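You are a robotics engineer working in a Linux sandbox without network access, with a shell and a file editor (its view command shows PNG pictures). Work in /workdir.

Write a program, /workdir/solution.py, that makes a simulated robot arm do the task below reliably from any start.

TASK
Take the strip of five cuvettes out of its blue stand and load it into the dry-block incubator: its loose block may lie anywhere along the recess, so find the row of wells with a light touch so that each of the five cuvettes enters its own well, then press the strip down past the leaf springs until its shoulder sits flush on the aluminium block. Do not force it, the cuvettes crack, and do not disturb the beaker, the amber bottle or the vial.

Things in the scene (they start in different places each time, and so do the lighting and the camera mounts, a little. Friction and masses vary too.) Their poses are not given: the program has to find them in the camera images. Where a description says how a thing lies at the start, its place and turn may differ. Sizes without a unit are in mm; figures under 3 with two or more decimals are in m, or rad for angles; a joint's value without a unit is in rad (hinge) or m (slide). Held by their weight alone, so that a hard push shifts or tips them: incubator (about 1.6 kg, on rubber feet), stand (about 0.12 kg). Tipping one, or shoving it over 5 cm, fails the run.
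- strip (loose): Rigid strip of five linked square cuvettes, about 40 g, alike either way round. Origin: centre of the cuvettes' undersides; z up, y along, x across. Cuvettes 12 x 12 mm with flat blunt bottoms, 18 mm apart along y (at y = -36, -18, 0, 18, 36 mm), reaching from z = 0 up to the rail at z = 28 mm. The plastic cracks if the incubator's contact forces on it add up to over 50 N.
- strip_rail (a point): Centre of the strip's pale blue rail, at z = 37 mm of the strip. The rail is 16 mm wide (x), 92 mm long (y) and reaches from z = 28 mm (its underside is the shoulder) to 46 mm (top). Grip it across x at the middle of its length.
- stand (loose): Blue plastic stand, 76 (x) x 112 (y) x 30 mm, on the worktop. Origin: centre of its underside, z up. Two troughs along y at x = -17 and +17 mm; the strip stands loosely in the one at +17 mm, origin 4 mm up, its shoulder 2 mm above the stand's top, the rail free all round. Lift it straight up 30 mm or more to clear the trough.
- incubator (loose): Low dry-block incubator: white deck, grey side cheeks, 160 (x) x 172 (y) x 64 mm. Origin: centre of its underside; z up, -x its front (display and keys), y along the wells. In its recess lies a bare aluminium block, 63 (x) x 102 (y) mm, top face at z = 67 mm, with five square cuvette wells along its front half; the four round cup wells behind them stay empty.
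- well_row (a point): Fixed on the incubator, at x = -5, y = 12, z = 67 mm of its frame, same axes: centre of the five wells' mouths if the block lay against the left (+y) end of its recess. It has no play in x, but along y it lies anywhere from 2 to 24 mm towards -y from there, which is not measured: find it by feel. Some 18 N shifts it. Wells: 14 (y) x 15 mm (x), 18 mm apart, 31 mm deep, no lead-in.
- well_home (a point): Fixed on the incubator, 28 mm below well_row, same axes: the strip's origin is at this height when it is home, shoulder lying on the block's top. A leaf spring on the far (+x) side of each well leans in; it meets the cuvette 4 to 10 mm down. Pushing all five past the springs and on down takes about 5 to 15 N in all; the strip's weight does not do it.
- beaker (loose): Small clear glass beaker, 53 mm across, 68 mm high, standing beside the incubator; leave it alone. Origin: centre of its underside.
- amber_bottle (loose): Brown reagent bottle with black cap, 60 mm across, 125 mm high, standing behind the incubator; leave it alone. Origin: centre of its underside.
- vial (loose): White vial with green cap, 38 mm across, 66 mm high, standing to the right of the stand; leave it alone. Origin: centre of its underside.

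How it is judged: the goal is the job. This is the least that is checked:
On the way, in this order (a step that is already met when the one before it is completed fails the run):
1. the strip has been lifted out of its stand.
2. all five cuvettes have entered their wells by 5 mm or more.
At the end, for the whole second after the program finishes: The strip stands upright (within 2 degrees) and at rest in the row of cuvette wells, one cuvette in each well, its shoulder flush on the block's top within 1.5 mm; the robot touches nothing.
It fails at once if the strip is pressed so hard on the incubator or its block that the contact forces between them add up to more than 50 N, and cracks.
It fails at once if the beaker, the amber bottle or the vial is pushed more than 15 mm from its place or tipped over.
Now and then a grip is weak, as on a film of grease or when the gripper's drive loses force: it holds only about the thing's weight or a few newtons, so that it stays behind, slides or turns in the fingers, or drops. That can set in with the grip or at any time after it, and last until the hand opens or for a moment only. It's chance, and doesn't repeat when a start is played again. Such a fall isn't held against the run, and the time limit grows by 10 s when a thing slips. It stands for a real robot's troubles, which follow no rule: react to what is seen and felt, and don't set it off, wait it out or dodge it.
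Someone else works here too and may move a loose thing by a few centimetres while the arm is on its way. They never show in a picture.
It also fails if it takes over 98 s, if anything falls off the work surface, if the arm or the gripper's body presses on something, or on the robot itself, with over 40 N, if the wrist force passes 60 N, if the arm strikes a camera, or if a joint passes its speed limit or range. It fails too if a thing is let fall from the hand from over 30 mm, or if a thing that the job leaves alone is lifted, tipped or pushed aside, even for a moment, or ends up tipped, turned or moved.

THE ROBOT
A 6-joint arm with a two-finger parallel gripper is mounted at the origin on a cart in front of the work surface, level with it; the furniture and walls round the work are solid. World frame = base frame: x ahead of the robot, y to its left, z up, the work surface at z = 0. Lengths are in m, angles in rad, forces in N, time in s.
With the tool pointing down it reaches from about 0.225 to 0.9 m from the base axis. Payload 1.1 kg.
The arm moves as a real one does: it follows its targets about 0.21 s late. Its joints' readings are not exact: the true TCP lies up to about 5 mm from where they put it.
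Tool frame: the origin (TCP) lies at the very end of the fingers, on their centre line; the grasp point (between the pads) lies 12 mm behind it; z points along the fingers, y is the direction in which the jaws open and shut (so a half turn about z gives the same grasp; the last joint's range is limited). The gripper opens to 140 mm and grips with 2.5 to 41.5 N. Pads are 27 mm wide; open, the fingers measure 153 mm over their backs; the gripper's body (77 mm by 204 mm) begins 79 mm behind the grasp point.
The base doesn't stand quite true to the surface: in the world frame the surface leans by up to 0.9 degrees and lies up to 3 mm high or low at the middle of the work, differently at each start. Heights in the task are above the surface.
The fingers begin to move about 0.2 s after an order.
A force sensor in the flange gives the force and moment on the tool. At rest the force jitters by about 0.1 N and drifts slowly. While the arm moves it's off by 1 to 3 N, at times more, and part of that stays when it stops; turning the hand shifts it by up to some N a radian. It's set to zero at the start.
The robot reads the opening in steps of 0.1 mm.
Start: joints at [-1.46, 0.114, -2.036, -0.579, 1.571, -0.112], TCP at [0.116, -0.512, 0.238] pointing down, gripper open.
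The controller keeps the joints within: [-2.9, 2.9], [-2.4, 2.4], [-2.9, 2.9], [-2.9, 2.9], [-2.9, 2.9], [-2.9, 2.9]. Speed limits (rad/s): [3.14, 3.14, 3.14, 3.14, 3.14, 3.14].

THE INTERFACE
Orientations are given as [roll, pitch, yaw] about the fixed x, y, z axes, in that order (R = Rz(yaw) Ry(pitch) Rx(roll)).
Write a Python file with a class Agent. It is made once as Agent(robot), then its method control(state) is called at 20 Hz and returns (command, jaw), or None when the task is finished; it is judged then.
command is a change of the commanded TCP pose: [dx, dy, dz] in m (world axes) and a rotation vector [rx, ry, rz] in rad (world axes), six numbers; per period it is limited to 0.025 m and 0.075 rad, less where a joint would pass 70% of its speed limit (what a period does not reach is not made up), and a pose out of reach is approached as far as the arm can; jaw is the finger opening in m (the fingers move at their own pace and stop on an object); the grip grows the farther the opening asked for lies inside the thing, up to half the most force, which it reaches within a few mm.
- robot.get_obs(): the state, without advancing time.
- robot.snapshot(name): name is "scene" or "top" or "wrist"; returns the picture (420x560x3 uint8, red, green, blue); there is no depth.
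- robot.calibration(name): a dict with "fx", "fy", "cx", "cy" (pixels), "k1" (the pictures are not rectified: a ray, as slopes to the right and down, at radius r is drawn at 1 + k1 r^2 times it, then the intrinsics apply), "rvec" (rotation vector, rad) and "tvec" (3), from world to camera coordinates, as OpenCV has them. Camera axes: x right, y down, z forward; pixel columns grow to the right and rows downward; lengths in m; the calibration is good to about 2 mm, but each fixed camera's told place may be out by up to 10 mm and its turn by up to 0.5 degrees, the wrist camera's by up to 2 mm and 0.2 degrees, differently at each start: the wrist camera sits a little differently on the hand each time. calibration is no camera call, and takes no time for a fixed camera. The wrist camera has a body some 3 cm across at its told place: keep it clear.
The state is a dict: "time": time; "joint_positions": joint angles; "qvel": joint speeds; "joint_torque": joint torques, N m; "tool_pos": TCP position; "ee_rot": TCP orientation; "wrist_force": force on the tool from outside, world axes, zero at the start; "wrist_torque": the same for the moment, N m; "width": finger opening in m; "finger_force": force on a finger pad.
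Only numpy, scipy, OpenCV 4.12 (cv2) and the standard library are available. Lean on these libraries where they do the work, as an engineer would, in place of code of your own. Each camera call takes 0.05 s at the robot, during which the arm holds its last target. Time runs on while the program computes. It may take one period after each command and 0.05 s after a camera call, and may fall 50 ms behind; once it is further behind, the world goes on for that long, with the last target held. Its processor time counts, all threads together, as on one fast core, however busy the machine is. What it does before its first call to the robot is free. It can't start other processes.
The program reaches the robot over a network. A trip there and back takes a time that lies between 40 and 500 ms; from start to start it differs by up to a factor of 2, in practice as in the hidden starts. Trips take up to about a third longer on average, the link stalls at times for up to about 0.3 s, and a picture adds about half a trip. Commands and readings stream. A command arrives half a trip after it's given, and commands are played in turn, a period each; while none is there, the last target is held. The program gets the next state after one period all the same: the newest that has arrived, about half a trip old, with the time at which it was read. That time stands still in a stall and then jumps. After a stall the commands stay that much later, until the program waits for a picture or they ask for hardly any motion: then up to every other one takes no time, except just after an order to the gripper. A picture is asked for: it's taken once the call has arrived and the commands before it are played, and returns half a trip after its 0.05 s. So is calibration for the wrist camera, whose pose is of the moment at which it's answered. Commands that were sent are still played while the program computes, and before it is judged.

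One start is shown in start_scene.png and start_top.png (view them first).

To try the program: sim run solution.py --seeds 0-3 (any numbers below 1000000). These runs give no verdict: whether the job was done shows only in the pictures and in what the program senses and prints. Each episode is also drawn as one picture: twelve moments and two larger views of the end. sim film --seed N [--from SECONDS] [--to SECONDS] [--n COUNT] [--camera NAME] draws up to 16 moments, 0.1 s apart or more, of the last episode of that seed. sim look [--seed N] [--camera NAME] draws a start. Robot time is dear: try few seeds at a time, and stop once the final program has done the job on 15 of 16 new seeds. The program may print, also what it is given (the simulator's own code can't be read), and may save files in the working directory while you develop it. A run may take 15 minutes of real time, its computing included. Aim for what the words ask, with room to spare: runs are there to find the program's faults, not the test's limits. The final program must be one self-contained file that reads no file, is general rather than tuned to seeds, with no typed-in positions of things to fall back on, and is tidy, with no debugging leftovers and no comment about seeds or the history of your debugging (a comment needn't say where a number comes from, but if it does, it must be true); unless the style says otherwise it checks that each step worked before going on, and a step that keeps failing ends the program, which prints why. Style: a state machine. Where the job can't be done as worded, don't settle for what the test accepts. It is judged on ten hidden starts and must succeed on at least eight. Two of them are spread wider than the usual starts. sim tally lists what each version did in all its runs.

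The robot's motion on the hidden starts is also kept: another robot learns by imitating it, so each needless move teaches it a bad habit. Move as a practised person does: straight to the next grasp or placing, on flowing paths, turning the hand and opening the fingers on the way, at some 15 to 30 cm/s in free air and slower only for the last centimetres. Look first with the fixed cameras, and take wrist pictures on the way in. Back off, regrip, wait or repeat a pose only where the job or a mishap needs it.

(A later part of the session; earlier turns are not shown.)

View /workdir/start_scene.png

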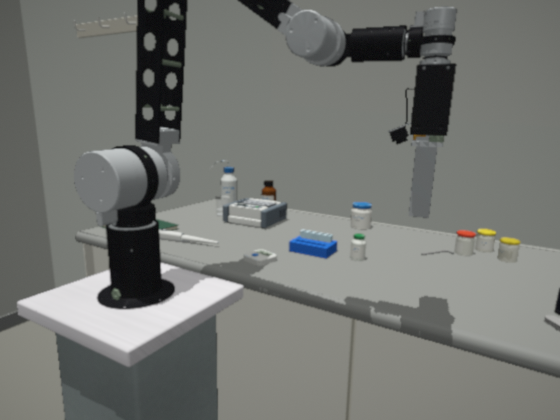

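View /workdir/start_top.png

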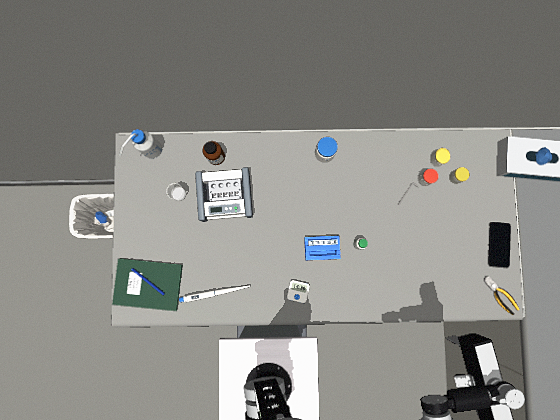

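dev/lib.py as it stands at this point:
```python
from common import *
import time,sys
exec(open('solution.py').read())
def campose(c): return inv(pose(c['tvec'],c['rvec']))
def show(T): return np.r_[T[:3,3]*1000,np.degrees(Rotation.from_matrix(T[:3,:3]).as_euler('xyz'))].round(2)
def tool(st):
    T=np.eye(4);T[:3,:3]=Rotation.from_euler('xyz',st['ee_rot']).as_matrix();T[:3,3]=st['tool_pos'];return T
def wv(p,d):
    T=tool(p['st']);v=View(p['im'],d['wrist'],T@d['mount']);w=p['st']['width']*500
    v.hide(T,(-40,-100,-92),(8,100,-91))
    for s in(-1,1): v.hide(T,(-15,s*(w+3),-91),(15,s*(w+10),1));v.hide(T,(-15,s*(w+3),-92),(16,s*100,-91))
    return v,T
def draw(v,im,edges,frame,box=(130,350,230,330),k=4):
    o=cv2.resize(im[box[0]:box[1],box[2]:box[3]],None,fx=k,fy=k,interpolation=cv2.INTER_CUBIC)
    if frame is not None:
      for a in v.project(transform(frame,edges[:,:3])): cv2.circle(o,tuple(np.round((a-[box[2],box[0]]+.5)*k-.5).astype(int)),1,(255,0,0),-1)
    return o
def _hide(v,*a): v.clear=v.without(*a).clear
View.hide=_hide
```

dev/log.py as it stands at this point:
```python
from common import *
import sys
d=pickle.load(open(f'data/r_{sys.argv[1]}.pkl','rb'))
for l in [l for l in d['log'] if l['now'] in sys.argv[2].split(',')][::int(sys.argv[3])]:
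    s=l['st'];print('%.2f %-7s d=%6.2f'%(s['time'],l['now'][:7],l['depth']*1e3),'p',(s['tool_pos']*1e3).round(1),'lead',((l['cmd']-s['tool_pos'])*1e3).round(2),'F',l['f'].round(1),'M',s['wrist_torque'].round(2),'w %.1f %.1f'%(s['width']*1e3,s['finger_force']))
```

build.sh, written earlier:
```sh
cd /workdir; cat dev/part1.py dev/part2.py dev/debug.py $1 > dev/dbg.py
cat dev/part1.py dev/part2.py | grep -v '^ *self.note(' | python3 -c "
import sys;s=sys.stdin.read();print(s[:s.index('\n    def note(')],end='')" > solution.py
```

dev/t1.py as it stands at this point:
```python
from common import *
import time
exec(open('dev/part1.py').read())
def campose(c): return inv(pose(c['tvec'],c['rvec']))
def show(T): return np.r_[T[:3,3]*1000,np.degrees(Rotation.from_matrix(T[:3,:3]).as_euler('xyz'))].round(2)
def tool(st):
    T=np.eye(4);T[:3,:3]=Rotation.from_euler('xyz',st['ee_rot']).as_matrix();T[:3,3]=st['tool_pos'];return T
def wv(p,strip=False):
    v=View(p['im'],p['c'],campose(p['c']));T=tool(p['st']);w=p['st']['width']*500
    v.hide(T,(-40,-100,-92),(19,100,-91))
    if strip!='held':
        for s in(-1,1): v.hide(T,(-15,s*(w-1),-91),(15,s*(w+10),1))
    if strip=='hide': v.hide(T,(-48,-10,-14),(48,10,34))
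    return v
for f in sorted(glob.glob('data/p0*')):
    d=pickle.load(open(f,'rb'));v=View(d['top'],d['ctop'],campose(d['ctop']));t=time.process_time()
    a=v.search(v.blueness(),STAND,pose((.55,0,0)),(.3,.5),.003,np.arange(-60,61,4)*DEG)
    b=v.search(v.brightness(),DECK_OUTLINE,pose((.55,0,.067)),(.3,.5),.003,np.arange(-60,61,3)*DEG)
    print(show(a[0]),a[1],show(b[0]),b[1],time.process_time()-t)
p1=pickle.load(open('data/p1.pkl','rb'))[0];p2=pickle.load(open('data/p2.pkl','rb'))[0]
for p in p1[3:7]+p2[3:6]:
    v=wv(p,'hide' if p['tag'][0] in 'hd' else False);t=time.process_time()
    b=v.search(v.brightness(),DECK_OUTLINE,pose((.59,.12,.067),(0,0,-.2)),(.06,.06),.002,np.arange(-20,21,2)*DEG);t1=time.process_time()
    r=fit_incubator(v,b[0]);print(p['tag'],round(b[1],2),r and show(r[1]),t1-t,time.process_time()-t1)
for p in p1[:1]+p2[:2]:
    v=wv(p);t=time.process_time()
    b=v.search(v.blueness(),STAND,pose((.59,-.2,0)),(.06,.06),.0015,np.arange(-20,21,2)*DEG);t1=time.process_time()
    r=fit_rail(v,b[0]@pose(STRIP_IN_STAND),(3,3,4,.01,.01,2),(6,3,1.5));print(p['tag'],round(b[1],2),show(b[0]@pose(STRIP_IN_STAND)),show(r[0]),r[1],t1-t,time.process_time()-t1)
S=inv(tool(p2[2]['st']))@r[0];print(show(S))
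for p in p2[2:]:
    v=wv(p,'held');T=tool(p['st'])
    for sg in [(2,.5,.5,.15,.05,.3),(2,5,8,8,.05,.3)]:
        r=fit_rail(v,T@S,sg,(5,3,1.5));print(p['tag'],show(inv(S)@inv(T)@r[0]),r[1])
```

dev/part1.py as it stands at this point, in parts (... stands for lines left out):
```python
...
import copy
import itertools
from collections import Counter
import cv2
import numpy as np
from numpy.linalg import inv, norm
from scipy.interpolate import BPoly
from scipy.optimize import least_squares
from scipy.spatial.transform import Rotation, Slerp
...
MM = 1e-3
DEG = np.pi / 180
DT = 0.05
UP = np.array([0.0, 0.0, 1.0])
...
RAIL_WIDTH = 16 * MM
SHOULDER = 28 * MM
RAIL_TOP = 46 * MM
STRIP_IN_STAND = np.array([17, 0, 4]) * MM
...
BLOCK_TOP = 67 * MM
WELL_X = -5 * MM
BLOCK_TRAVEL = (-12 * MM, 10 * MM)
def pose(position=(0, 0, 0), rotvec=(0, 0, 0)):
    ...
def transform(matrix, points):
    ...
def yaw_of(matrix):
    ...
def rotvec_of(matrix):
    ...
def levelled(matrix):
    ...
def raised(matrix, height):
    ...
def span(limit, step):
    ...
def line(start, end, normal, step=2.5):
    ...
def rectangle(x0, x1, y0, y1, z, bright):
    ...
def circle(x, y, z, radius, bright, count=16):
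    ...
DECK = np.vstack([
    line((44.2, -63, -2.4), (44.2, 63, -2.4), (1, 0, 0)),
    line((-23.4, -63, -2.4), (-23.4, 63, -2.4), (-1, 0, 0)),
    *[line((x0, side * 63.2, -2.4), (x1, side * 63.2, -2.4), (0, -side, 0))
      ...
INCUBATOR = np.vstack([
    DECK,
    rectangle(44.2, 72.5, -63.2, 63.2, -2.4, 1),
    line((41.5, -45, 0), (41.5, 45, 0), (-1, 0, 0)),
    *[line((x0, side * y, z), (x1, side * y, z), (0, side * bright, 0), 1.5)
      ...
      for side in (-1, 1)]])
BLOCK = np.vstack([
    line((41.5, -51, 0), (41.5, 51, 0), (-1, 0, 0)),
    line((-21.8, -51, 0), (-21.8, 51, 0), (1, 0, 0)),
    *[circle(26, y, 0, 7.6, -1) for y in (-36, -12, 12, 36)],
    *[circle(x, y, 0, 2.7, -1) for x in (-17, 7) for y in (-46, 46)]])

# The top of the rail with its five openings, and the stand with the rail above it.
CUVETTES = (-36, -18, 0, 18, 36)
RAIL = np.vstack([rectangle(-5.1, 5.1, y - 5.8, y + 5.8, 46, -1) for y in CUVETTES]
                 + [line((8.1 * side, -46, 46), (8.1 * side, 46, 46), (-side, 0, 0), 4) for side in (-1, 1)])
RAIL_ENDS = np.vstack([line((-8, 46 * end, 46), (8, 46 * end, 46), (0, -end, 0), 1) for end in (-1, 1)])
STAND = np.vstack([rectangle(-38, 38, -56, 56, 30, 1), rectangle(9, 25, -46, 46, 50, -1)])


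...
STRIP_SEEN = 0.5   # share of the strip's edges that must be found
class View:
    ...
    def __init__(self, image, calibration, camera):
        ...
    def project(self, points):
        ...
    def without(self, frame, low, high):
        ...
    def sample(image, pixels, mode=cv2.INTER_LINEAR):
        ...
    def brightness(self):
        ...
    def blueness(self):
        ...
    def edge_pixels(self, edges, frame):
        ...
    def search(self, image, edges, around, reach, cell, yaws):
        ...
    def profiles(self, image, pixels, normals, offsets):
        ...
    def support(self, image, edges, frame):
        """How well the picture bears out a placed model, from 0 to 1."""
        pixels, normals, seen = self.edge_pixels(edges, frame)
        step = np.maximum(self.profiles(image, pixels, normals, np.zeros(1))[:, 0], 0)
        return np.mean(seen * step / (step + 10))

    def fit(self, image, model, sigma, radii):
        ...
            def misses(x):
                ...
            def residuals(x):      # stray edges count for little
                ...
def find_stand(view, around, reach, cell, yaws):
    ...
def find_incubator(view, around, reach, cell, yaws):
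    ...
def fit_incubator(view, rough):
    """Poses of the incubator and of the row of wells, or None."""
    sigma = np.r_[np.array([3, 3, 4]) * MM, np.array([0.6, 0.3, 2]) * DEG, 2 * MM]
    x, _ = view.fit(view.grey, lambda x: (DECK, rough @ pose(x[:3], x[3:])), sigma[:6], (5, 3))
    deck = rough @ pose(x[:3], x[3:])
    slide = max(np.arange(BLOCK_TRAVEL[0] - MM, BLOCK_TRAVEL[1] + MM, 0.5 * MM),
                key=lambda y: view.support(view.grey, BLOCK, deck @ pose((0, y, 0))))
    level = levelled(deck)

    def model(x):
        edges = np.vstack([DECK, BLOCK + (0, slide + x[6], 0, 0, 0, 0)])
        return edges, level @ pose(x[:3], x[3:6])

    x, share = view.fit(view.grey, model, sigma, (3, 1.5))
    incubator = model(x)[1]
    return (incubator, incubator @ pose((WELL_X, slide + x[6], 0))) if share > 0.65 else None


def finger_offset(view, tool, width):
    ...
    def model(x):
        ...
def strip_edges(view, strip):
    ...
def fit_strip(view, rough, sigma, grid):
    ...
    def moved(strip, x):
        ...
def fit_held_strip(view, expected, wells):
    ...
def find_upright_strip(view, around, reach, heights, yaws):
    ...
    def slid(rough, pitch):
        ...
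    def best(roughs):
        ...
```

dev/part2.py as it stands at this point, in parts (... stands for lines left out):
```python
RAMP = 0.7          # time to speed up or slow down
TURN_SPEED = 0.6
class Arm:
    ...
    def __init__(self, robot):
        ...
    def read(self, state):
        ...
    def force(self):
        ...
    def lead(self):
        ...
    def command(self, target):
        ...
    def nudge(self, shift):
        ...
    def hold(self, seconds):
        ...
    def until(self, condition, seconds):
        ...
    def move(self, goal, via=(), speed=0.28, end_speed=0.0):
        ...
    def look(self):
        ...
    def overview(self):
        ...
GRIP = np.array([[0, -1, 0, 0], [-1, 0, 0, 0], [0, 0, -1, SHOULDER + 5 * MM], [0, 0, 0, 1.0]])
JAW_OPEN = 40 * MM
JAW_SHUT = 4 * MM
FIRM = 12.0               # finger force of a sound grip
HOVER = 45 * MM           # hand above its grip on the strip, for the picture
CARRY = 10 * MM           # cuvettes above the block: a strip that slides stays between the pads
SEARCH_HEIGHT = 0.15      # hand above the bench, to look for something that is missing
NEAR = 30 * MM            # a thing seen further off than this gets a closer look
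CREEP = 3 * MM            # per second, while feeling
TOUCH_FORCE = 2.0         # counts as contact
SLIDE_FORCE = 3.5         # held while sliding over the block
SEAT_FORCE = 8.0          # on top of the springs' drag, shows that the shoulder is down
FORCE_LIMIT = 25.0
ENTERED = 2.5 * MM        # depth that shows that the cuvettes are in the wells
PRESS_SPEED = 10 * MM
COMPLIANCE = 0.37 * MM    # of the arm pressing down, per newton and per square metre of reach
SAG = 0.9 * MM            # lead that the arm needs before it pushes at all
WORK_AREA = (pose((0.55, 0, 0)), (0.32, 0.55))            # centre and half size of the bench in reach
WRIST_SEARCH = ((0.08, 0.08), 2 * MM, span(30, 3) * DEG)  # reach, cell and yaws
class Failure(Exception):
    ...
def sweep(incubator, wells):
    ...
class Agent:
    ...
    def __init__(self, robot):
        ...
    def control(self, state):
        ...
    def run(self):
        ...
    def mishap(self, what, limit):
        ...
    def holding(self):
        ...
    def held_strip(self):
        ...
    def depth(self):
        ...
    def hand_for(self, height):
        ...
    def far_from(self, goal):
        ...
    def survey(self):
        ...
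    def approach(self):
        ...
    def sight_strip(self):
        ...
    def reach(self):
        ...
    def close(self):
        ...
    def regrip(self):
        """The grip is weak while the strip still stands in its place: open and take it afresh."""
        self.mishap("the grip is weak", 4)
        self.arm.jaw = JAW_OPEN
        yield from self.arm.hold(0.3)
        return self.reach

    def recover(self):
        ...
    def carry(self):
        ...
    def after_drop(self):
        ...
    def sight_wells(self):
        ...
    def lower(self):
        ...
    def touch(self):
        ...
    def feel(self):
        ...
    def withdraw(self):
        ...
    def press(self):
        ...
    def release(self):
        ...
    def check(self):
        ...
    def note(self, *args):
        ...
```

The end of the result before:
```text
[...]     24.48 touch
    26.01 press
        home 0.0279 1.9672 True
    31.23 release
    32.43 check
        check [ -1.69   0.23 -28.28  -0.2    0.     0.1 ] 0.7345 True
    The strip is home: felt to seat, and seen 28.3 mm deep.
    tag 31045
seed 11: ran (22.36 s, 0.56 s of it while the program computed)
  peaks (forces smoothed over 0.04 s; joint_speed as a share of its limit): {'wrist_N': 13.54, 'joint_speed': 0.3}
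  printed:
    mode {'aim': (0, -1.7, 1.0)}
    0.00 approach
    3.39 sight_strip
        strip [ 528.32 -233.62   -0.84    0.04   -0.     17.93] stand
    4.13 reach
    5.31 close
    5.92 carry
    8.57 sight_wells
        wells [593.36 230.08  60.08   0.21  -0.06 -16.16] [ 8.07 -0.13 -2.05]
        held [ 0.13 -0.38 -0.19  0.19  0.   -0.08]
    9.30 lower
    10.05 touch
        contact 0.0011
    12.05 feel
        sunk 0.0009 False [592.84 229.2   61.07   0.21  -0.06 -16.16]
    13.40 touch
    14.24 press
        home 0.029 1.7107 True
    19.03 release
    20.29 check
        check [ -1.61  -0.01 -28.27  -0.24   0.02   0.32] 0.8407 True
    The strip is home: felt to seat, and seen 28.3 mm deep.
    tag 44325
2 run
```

```bash
cd /workdir; sh dev/build.sh; md5sum solution.py; grep -n "note\|seed" solution.py; sim run solution.py --seeds 100-107
```

```text
6aa7f5a73c27507bcacbefd96901bdaa  solution.py
seed 100: ran (74.69 s, 1.26 s of it while the program computed)
  peaks (forces smoothed over 0.04 s; joint_speed as a share of its limit): {'wrist_N': 16.45, 'joint_speed': 0.3}
  printed:
    48.0 s: the strip is not home after pressing
    66.0 s: the strip is not home after pressing
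    The strip is home: felt to seat, and seen 28.4 mm deep.
seed 101: ran (19.87 s, 0.51 s of it while the program computed)
  peaks (forces smoothed over 0.04 s; joint_speed as a share of its limit): {'wrist_N': 13.36, 'joint_speed': 0.23}
  printed:
    The strip is home: felt to seat, and seen 28.5 mm deep.
seed 102: ran (21.69 s, 0.5 s of it while the program computed)
  peaks (forces smoothed over 0.04 s; joint_speed as a share of its limit): {'wrist_N': 13.83, 'joint_speed': 0.28}
  printed:
    The strip is home: felt to seat, and seen 29.2 mm deep.
seed 103: ran (19.42 s, 0.47 s of it while the program computed)
  peaks (forces smoothed over 0.04 s; joint_speed as a share of its limit): {'wrist_N': 14.71, 'joint_speed': 0.2}
  printed:
    The strip is home: felt to seat, and seen 27.7 mm deep.
seed 104: ran (18.44 s, 0.48 s of it while the program computed)
  peaks (forces smoothed over 0.04 s; joint_speed as a share of its limit): {'wrist_N': 14.76, 'joint_speed': 0.24}
  printed:
    The strip is home: felt to seat, and seen 28.3 mm deep.
seed 105: ran (20.09 s, 0.49 s of it while the program computed)
  peaks (forces smoothed over 0.04 s; joint_speed as a share of its limit): {'wrist_N': 15.98, 'joint_speed': 0.22}
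  printed:
    The strip is home: felt to seat, and seen 28.4 mm deep.
seed 106: ran (25.56 s, 0.48 s of it while the program computed)
  peaks (forces smoothed over 0.04 s; joint_speed as a share of its limit): {'wrist_N': 14.4, 'joint_speed': 0.31}
  printed:
    5.8 s: the grip is weak
    7.5 s: the grip is weak
    9.2 s: the grip is weak
    The strip is home: felt to seat, and seen 27.8 mm deep.
seed 107: ran (24.17 s, 0.49 s of it while the program computed)
  peaks (forces smoothed over 0.04 s; joint_speed as a share of its limit): {'wrist_N': 13.26, 'joint_speed': 0.31}
  printed:
    The strip is home: felt to seat, and seen 28.3 mm deep.
seed 100 drawn, picture: /workdir/pics/film_53_100.png
seed 101 drawn, picture: /workdir/pics/film_53_101.png
seed 102 drawn, picture: /workdir/pics/film_53_102.png
seed 103 drawn, picture: /workdir/pics/film_53_103.png
seed 104 drawn, picture: /workdir/pics/film_53_104.png
seed 105 drawn, picture: /workdir/pics/film_53_105.png
seed 106 drawn, picture: /workdir/pics/film_53_106.png
seed 107 drawn, picture: /workdir/pics/film_53_107.png
8 run
```

```bash
cd /workdir; sim film --seed 100 --from 8 --to 70 --n 16 --camera wrist; cp pics/part_*_100.png pics/s100.png; sim run dev/dbg.py --seeds 100,106 | grep -v drawn
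```

View /workdir/pics/s100.png

```text
picture: /workdir/pics/part_2_100.png
seed 100: ran (90.72 s, 2.06 s of it while the program computed)
  peaks (forces smoothed over 0.04 s; joint_speed as a share of its limit): {'wrist_N': 18.89, 'joint_speed': 0.3}
  printed:
    0.00 approach
    3.98 sight_strip
        strip [ 612.84 -101.69    0.38    0.1     0.      7.47] stand
    4.91 reach
    6.14 close
        in hand [  -0.07    0.16   34.42 -179.82   -0.02  -90.  ]
    6.86 carry
    8.71 sight_wells
        wells [547.02 119.56  63.9    0.03   0.31 -15.8 ] [-0.33 -1.42  0.5 ]
        held [ 0.37 -0.26  0.14  0.16  0.    0.02]
    9.62 lower
    10.46 touch
        contact 0.0004
    12.41 feel
        sunk 0.0011 False [546.35 119.89  63.9    0.03   0.31 -15.8 ]
    13.76 touch
    15.17 press
        home 0.0099 17.5568 False
    19.41 release
    20.41 check
        check [ 1.01 -1.71 -6.43  0.64 -0.02  0.04] 0.5044 True
    21.2 s: the strip is not home after pressing
    21.19 reach
    22.27 close
        in hand [   0.06    0.26   34.42 -179.86   -0.01  -90.01]
    22.97 press
        home 0.0068 16.8807 False
    25.56 release
    26.57 check
        check [ 2.46 -1.45 -6.2   0.4   0.17 -0.11] 0.4204 True
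    27.4 s: the strip is not home after pressing
    27.36 approach
    27.92 sight_strip
        strip [550.39 120.15  64.5   -0.7    0.01 -16.11] elsewhere
    28.75 reach
    30.44 close
        in hand [  -0.35    0.37   34.38 -179.85   -0.01  -90.  ]
    31.12 carry
    31.74 sight_wells
        wells [547.26 119.5   64.04   0.18   0.33 -15.78] [-0.03 -0.14  0.54]
        held [ 0.55  0.19 -0.59  0.52 -0.    0.03]
    32.68 lower
    33.67 touch
        contact 0.0001
    35.57 feel
        sunk 0.0007 True [548.96 126.17  64.08   0.18   0.33 -15.78]
    50.92 touch
        contact 0.001
    51.87 feel
        sunk 0.0004 True [549.45 126.76  64.08   0.18   0.33 -15.78]
    54.02 touch
        contact 0.0015
    54.97 feel
        sunk 0.0003 True [549.6  127.31  64.09   0.18   0.33 -15.78]
    56.88 touch
        contact 0.0022
    57.88 feel
        sunk 0.0003 True [549.83 128.39  64.09   0.18   0.33 -15.78]
    59.77 press
    60.57 feel
        sunk 0.0004 True [550.41 129.66  64.1    0.18   0.33 -15.78]
    62.48 press
        home 0.0065 13.3433 False
    68.12 release
    69.07 check
        check [ -1.34  -0.87 -30.44  -0.57   0.01   0.21] 0.2699 True
    69.9 s: the strip is not home after pressing
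    69.87 approach
    70.47 sight_strip
        strip [548.34 124.6   58.92  -8.51   0.59 -14.5 ] elsewhere
    71.33 reach
    73.05 close
        in hand [  -0.18    0.07   34.36 -179.85   -0.    -90.  ]
    73.74 carry
    74.61 sight_wells
        wells [553.59 141.97  64.01  -0.03   0.08 -15.87] [-0.06 -0.08  0.31]
        held [ 0.22 -0.2  -0.15  0.17  0.    0.03]
    75.41 lower
    75.95 touch
    78.66 press
        home 0.0284 1.577 True
    87.15 release
    88.35 check
        check [ -1.47   0.2  -28.85  -0.04   0.06   0.45] 0.8009 True
    The strip is home: felt to seat, and seen 28.8 mm deep.
    tag 68228
seed 106: ran (62.73 s, 1.63 s of it while the program computed)
  peaks (forces smoothed over 0.04 s; joint_speed as a share of its limit): {'wrist_N': 17.71, 'joint_speed': 0.31}
  printed:
    0.00 approach
    2.84 sight_strip
        strip [ 369.73 -352.03   -1.55    0.25   -0.     -7.12] stand
    3.80 reach
    5.01 close
        in hand [   0.12    0.28   34.09 -179.85   -0.02  -89.97]
    5.66 carry
    8.65 sight_wells
        wells [564.02 179.2   67.19   0.53  -0.03  -1.23] [ 0.32 -2.57  5.87]
        held [-0.05  0.05 -0.43  0.55  0.   -0.07]
    9.48 lower
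    10.32 touch
        contact -0.0002
    11.97 feel
        sunk 0.0004 True [564.03 184.97  67.28   0.53  -0.03  -1.23]
    27.03 touch
        contact 0.0006
    27.07 feel
        sunk 0.0005 True [564.82 186.03  67.3    0.53  -0.03  -1.23]
    29.27 touch
        contact 0.0012
    29.33 feel
        sunk 0.0004 True [564.94 186.78  67.32   0.53  -0.03  -1.23]
    31.23 touch
        contact 0.0019
    31.27 feel
        sunk 0.0004 True [565.04 187.7   67.34   0.53  -0.03  -1.23]
    33.18 press
    33.77 feel
        sunk 0.0007 True [564.03 189.02  67.35   0.53  -0.03  -1.23]
    35.62 press
    36.38 feel
        sunk 0.0001 True [564.32 190.    67.37   0.53  -0.03  -1.23]
    38.17 press
        home 0.0075 16.6933 False
    44.63 release
    45.62 check
        check [ -1.96   0.21 -30.25  -0.19  -0.05   0.19] 0.292 True
    46.3 s: the strip is not home after pressing
    46.32 approach
    46.92 sight_strip
        strip [562.53 184.5   61.56  -8.18  -0.18  -1.29] elsewhere
    47.71 reach
    49.44 close
        in hand [  -0.16    0.12   34.03 -179.89   -0.    -90.01]
    50.08 carry
    50.95 sight_wells
        wells [564.68 201.74  67.65   0.66  -0.1   -1.24] [-0.01 -0.21  0.47]
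        held [-0.19 -0.78  0.69 -0.53  0.   -0.19]
    51.63 lower
    52.52 touch
    54.97 press
        home 0.0283 1.6355 True
    59.27 release
    60.52 check
        check [ -1.95  -0.79 -27.9    0.19  -0.1    0.05] 0.9248 True
    The strip is home: felt to seat, and seen 27.9 mm deep.
    tag 69291
2 run
```

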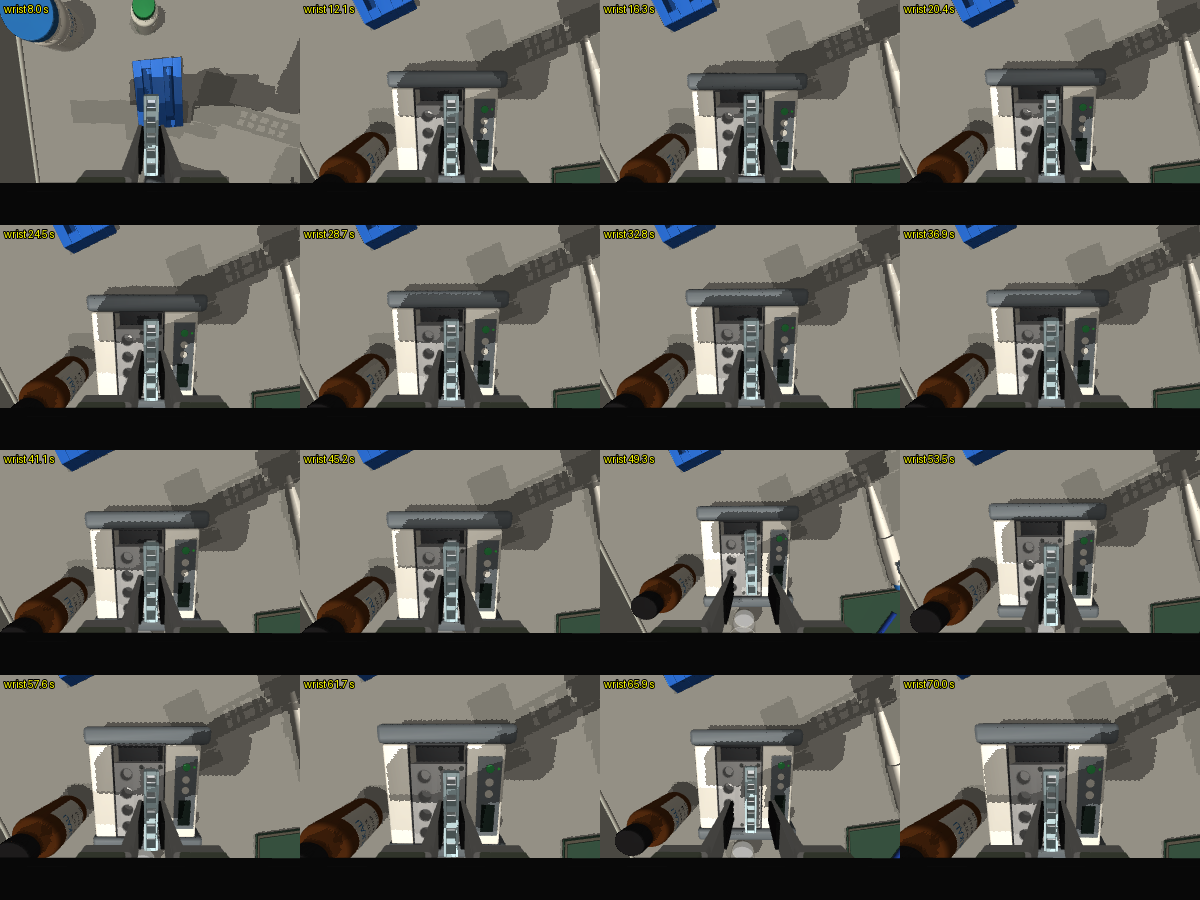

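```bash
cd /workdir; cat > dev/t12.py <<'E'
from lib import *
ENDS=np.vstack([line((-21,-51.3,-3),(41,-51.3,-3),(0,1,0),1),line((-21,51.3,0),(41,51.3,0),(0,-1,0),1)])
SCREWS=np.vstack([circle(x,y,0,2.7,-1) for x in(-17,7) for y in(-46,46)])
CUPS=np.vstack([circle(26,y,0,7.6,-1) for y in(-36,-12,12,36)])
o=[];mins=[]
for fn in sorted(glob.glob('data/r_*')):
    d=pickle.load(open(fn,'rb'))
    sq=[l['st']['finger_force'] for l in d['log'] if l['now']=='carry'];mins.append(round(min(sq),1))
    for p in [p for p in d['pics'] if p['state']=='sight_wells'][:1]:
        v,T=wv(p,d);S=T@p['in_hand'];v=v.without(S,(-12,-50,-5),(12,50,47))
        i,w=fit_incubator(v,find_incubator(v,p['inc'],*WRIST_SEARCH))
        ys=np.arange(-13,11.1,.5);out=[]
        for M in (CUPS,SCREWS,ENDS):
            s=np.array([v.support(v.grey,M,i@pose((0,y*MM,0))) for y in ys]);k=s.argmax();out.append('%5.1f %.2f/%.2f'%(ys[k],s[k],s[abs(ys-ys[k])>3].max()))
        print(fn,'est %5.1f |'%((inv(i)@w)[1,3]*1e3),' | '.join(out))
        if '68228' in fn or '69291' in fn: o.append(draw(v,p['im'],np.vstack([BLOCK,ENDS]),w@pose((.005,0,0)),(90,340,170,370)))
print(mins)
cv2.imwrite('pics/t.png',np.hstack(o)[...,::-1])
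E
python3 dev/t12.py
```

View /workdir/pics/t.png

```text
data/r_13411.pkl est -11.4 | -12.0 0.66/0.41 | -11.5 0.42/0.09 | -11.0 0.49/0.10
data/r_20363.pkl est   1.7 |   1.5 0.56/0.27 |   2.0 0.30/0.26 |   2.0 0.54/0.20
data/r_21958.pkl est   5.4 |   5.5 0.37/0.13 | -13.0 0.14/0.07 | -12.0 0.26/0.18
data/r_31045.pkl est  -0.5 |  -1.0 0.51/0.22 | -13.0 0.22/0.19 |   0.5 0.47/0.27
data/r_32214.pkl est  -1.6 |  -2.0 0.50/0.18 |  -2.0 0.21/0.20 |  -1.0 0.43/0.09
data/r_35938.pkl est  -2.7 |  -3.0 0.62/0.23 |  -2.5 0.40/0.20 |  -2.5 0.49/0.08
data/r_39234.pkl est  -4.8 |  -5.0 0.60/0.22 |  -4.5 0.41/0.20 |  -4.5 0.50/0.12
data/r_44325.pkl est  -8.0 |  -8.0 0.79/0.27 |  -8.0 0.34/0.08 |  -8.0 0.55/0.07
data/r_47127.pkl est   2.3 |   2.0 0.64/0.22 |   2.0 0.33/0.19 |   2.5 0.50/0.23
data/r_68228.pkl est -13.8 |   9.5 0.49/0.44 | -13.0 0.11/0.10 |  10.5 0.20/0.13
data/r_69291.pkl est -13.0 |   9.5 0.42/0.30 | -13.0 0.12/0.08 |  10.5 0.20/0.16
Traceback (most recent call last):
  File "/workdir/dev/t12.py", line 11, in <module>
    i,w=fit_incubator(v,find_incubator(v,p['inc'],*WRIST_SEARCH))
    ^^^
TypeError: cannot unpack non-iterable NoneType object
```

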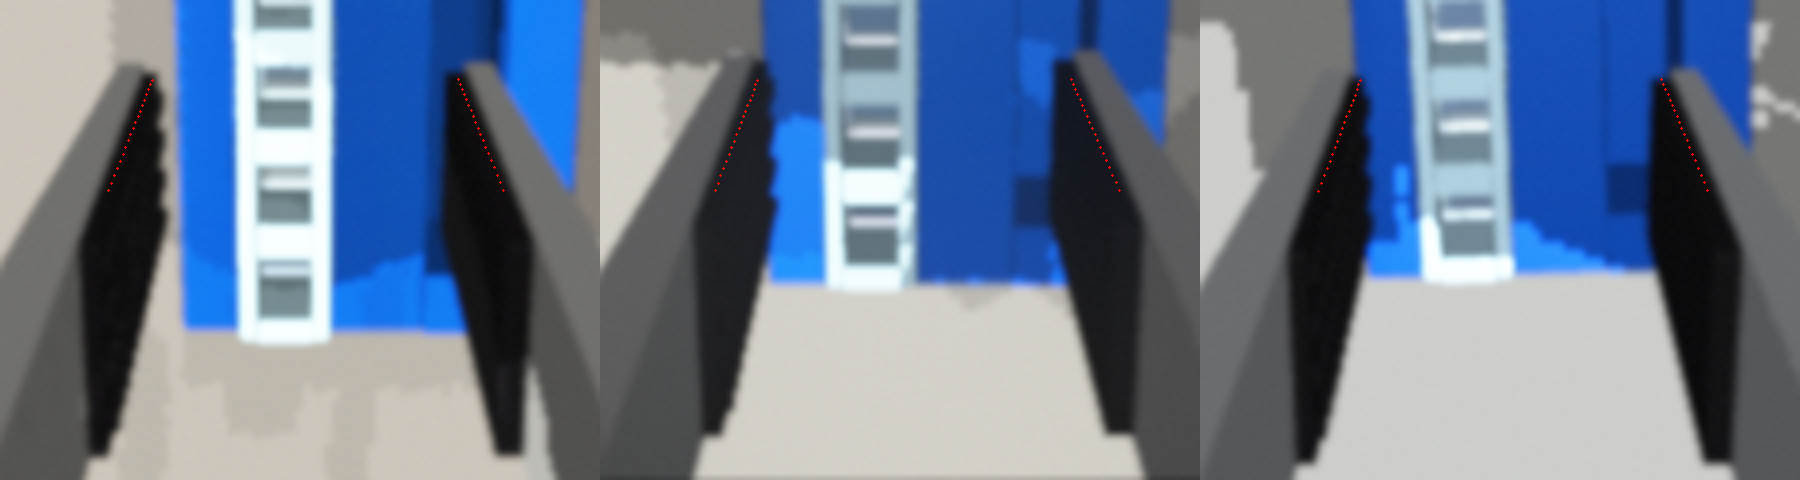

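```bash
cd /workdir; python3 - <<'E'
def rep(a,b):
    global s
    assert s.count(a)==1,a
    s=s.replace(a,b)
s=open('dev/part1.py').read()
rep("\n# The top of the rail with","BLOCK_ENDS = np.vstack([line((-21, -51, -3), (41, -51, -3), (0, 1, 0), 1),\n                        line((-21, 51, 0), (41, 51, 0), (0, -1, 0), 1)])\n\n# The top of the rail with")
rep('''    slide = max(np.arange(BLOCK_TRAVEL[0] - MM, BLOCK_TRAVEL[1] + MM, 0.5 * MM),
                key=lambda y: view.support(view.grey, BLOCK, deck @ pose((0, y, 0))))
''','''    block = np.vstack([BLOCK, BLOCK_ENDS])
    slide = max(np.linspace(*BLOCK_TRAVEL, 45),
                key=lambda y: view.support(view.grey, block, deck @ pose((0, y, 0))))
''')
rep('''"""How well the picture bears out a placed model, from 0 to 1."""''','''"""How well the picture bears out a placed model; hidden edges count neither way."""''')
rep("np.mean(seen * step / (step + 10))","np.mean(seen * (step / (step + 10) - 0.3))")
open('dev/part1.py','w').write(s)
s=open('dev/part2.py').read()
rep('"the grip is weak", 4','"the grip is weak", 7')
open('dev/part2.py','w').write(s)
E
sh dev/build.sh; cat > dev/t12.py <<'E'
from lib import *
o=[];mins=[]
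for fn in sorted(glob.glob('data/r_*')):
    d=pickle.load(open(fn,'rb'))
    sq=[l['st']['finger_force'] for l in d['log'] if l['now']=='carry'];mins.append(round(float(min(sq)),1))
    for p in [p for p in d['pics'] if p['state']=='sight_wells' and p['st']['width']>.01]:
        v,T=wv(p,d);S=T@p['in_hand'];v=v.without(S,(-12,-50,-5),(12,50,47))
        i,w=fit_incubator(v,find_incubator(v,p['inc'],*WRIST_SEARCH))
        ys=np.linspace(-12,10,45);M=np.vstack([BLOCK,BLOCK_ENDS])
        s=np.array([v.support(v.grey,M,i@pose((0,y*MM,0))) for y in ys]);k=s.argmax()
        print(fn,'est %5.1f | %5.1f %.2f/%.2f'%((inv(i)@w)[1,3]*1e3,ys[k],s[k],s[abs(ys-ys[k])>3].max()))
        if ('68228' in fn or '69291' in fn) and p is d['pics'][2]: o.append(draw(v,p['im'],M,w@pose((.005,0,0)),(90,340,170,370)))
print(mins)
cv2.imwrite('pics/t.png',np.hstack(o)[...,::-1])
E
python3 dev/t12.py; python3 dev/log.py 68228 feel,touch,press 4 | sed -n '8,48p' | cut -c1-140
```

View /workdir/pics/t.png

```text
data/r_13411.pkl est -11.4 | -11.5 0.33/0.09
data/r_20363.pkl est   1.7 |   1.5 0.29/0.01
data/r_21958.pkl est   5.5 |   6.0 0.14/0.08
data/r_31045.pkl est  -0.5 |  -0.5 0.23/0.07
data/r_32214.pkl est  -1.6 |  -1.5 0.27/0.06
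data/r_35938.pkl est  -2.7 |  -3.0 0.29/0.00
data/r_39234.pkl est  -4.8 |  -5.0 0.31/0.00
data/r_44325.pkl est  -8.0 |  -8.0 0.35/-0.00
data/r_47127.pkl est   2.3 |   2.5 0.30/0.05
data/r_68228.pkl est   9.7 |  10.0 0.17/0.09
data/r_68228.pkl est  10.0 |  10.0 0.22/0.04
data/r_68228.pkl est   9.8 |  10.0 0.22/0.03
data/r_69291.pkl est   9.5 |  10.0 0.14/0.08
data/r_69291.pkl est   9.5 |   9.5 0.20/-0.01
data/r_69921.pkl est   0.8 |   0.0 0.24/0.08
data/r_72035.pkl est   1.7 |   1.0 0.26/0.06
data/r_83849.pkl est   8.6 |   9.0 0.20/0.06
data/r_91319.pkl est -10.5 | -10.5 0.31/0.04
data/r_93627.pkl est   3.4 |   3.0 0.26/0.12
data/r_99202.pkl est  -9.6 | -10.0 0.27/0.04
[20.7, 20.6, 20.6, 20.7, 20.7, 20.7, 0.0, 20.5, 20.7, 20.6, 0.0, 0.0, 20.7, 20.7, 20.7, 20.7, 20.7, 0.0, 20.6, 20.7, 20.7, 1.2, 0.0]
11.87 touch   d= -0.89 p [547.  120.   99.1] lead [ 0.12 -0.19 -2.74] F [ 0.3 -0.4 -0.3] M [0.03 0.03 0.01] w 16.0 13.7
12.07 touch   d= -0.35 p [547.1 120.   98.5] lead [ 0.05 -0.18 -2.8 ] F [ 0.1 -0.5  0.6] M [-0.    0.09  0.01] w 16.0 13.7
12.27 touch   d= -0.12 p [547.4 120.   98.3] lead [-0.3  -0.21 -3.17] F [-0.3 -0.8  1.5] M [0.03 0.11 0.  ] w 16.0 13.7
12.47 feel    d=  0.63 p [547.3 120.   97.6] lead [-0.27 -0.2  -0.87] F [ 0.2 -0.7  2. ] M [0.01 0.04 0.02] w 16.0 13.7
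12.67 feel    d=  1.30 p [547.3 120.   96.9] lead [-0.22 -0.19 -0.2 ] F [ 0.4 -0.6  1.6] M [ 0.   -0.04  0.01] w 16.0 13.7
12.86 feel    d=  1.72 p [547.2 120.   96.5] lead [-0.1  -0.18  0.22] F [ 0.5 -0.7  1.5] M [ 0.   -0.06  0.02] w 16.0 13.7
13.07 feel    d=  1.67 p [546.5 119.9  96.5] lead [0.66 0.04 0.15] F [ 0. -1.  0.] M [0.01 0.03 0.  ] w 16.0 13.7
13.24 feel    d=  1.16 p [546.4 119.9  97. ] lead [-0.03  0.24 -0.35] F [-0.1 -0.9  0.1] M [0.02 0.03 0.  ] w 16.0 13.7
13.47 feel    d=  0.82 p [546.5 119.9  97.4] lead [-0.09  0.22 -0.69] F [-0.3 -1.1 -0. ] M [0.03 0.04 0.03] w 16.0 13.7
13.66 feel    d=  0.43 p [546.6 119.9  97.7] lead [-0.2   0.21 -1.08] F [-0.2 -0.6 -0.2] M [ 0.01  0.03 -0.  ] w 16.0 13.7
13.87 touch   d=  0.30 p [546.6 119.9  97.9] lead [-0.21  0.26 -1.67] F [ 0.3 -1.  -0.3] M [0.   0.01 0.02] w 16.0 13.7
14.06 touch   d=  0.50 p [546.3 119.9  97.7] lead [ 0.09  0.35 -2.07] F [ 0.4 -0.8 -0.2] M [0.03 0.04 0.  ] w 16.0 13.7
14.27 touch   d=  0.46 p [546.3 119.9  97.7] lead [ 0.05  0.41 -2.7 ] F [ 0.2 -0.9 -0.3] M [0.01 0.04 0.  ] w 16.0 13.7
14.47 touch   d=  0.37 p [546.5 119.9  97.8] lead [-0.1   0.4  -3.39] F [ 0.  -1.1 -0.4] M [-0.02  0.03  0.02] w 16.0 13.7
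14.67 touch   d=  1.03 p [546.4 120.3  97.2] lead [-0.04  0.09 -3.34] F [-0.1 -1.2 -0.3] M [0.01 0.04 0.03] w 16.0 13.7
14.87 touch   d=  1.73 p [546.5 120.4  96.4] lead [-0.14 -0.09 -3.23] F [-0.6 -0.7  1.3] M [-0.02  0.1   0.02] w 16.0 13.7
15.07 touch   d=  2.24 p [546.6 120.5  95.9] lead [-0.29 -0.24 -3.32] F [-0.6 -0.8  1.6] M [0.01 0.14 0.02] w 16.0 13.7
15.27 press   d=  2.98 p [546.6 120.6  95.2] lead [-0.28 -0.27 -3.8 ] F [ 0.2 -1.   1.4] M [0.01 0.03 0.01] w 16.0 13.7
15.46 press   d=  3.62 p [546.5 120.5  94.6] lead [-0.22 -0.26 -3.8 ] F [ 0.4 -0.6  1.5] M [ 0.   -0.06  0.01] w 16.0 13.7
15.65 press   d=  4.37 p [546.4 120.5  93.8] lead [-0.04 -0.24 -3.8 ] F [ 0.7 -0.9  2.3] M [-0.02 -0.06  0.02] w 16.0 13.7
15.86 press   d=  5.54 p [546.2 120.5  92.6] lead [ 0.1  -0.24 -3.8 ] F [ 0.8 -0.7  2. ] M [ 0.   -0.05  0.01] w 16.0 13.7
16.06 press   d=  6.30 p [546.2 120.5  91.9] lead [ 0.12 -0.25 -3.8 ] F [ 0.7 -0.9  2. ] M [-0.01 -0.05  0.  ] w 16.0 13.7
16.27 press   d=  7.16 p [546.2 120.5  91. ] lead [ 0.12 -0.24 -3.8 ] F [ 0.8 -0.6  1.9] M [-0.   -0.04 -0.01] w 16.0 13.7
16.47 press   d=  8.19 p [546.2 120.5  90. ] lead [ 0.13 -0.25 -3.8 ] F [ 1.1 -0.7  2. ] M [-0.02 -0.05  0.  ] w 16.0 13.7
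16.64 press   d=  8.90 p [546.2 120.5  89.3] lead [ 0.14 -0.26 -3.8 ] F [ 1.4 -0.6  2. ] M [-0.   -0.06 -0.01] w 16.0 13.7
16.86 press   d=  9.76 p [546.3 120.5  88.4] lead [ 0.08 -0.27 -3.8 ] F [-0.3 -0.5  4.4] M [-0.04  0.22 -0.01] w 15.8 20.7
17.06 press   d=  9.80 p [547.  120.6  88.4] lead [-0.64 -0.34 -3.96] F [-0.8 -1.   8.2] M [-0.09  0.38 -0.  ] w 15.8 20.7
17.25 press   d=  9.83 p [547.6 120.6  88.3] lead [-1.25 -0.41 -4.12] F [-1.4 -1.3 10.6] M [-0.18  0.52  0.02] w 15.8 20.7
17.47 press   d=  9.87 p [548.1 120.7  88.3] lead [-1.81 -0.48 -4.28] F [-1.9 -1.4 13.1] M [-0.25  0.64  0.01] w 15.8 20.8
17.67 press   d=  9.88 p [548.4 120.7  88.3] lead [-2.06 -0.51 -4.44] F [-2.3 -1.5 14.2] M [-0.28  0.69 -0.01] w 15.8 20.7
17.87 press   d=  9.88 p [548.5 120.7  88.3] lead [-2.25 -0.54 -4.6 ] F [-2.3 -1.7 14.6] M [-0.32  0.7   0.  ] w 15.8 20.7
18.06 press   d=  9.90 p [548.7 120.7  88.3] lead [-2.41 -0.58 -4.76] F [-2.8 -1.7 15.4] M [-0.32  0.75  0.  ] w 15.8 20.7
18.27 press   d=  9.89 p [548.8 120.7  88.3] lead [-2.58 -0.6  -4.92] F [-2.9 -1.9 16. ] M [-0.36  0.81 -0.  ] w 15.8 20.7
18.44 press   d=  9.91 p [548.9 120.7  88.3] lead [-2.71 -0.62 -5.08] F [-2.7 -1.8 16.1] M [-0.34  0.72  0.01] w 15.8 20.8
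18.67 press   d=  9.91 p [549.  120.8  88.3] lead [-2.9  -0.66 -5.24] F [-3.5 -2.1 17.2] M [-0.36  0.87  0.02] w 15.8 20.7
18.87 press   d=  9.91 p [549.2 120.8  88.3] lead [-3.06 -0.69 -5.4 ] F [-2.9 -2.  16.9] M [-0.38  0.77 -0.01] w 15.8 20.7
19.04 press   d=  9.92 p [549.3 120.8  88.2] lead [-3.19 -0.71 -5.56] F [-3.5 -2.1 17.7] M [-0.39  0.9   0.  ] w 15.8 20.7
19.27 press   d=  9.93 p [549.4 120.8  88.2] lead [-3.36 -0.74 -5.72] F [-3.1 -2.2 17.6] M [-0.38  0.8   0.01] w 15.8 20.7
23.02 press   d=  6.44 p [554.1 142.5  91.9] lead [-0.3  -0.07 -2.41] F [0.  0.1 2.2] M [0.   0.08 0.01] w 15.8 20.7
23.22 press   d=  6.45 p [554.1 142.6  91.9] lead [-0.34 -0.07 -4.17] F [-0.3  0.3  2.9] M [ 0.01  0.13 -0.  ] w 15.8 20.7
23.42 press   d=  6.48 p [554.3 142.6  91.9] lead [-0.49 -0.09 -4.33] F [-0.6  0.2  4.6] M [-0.05  0.21 -0.01] w 15.8 20.7
```

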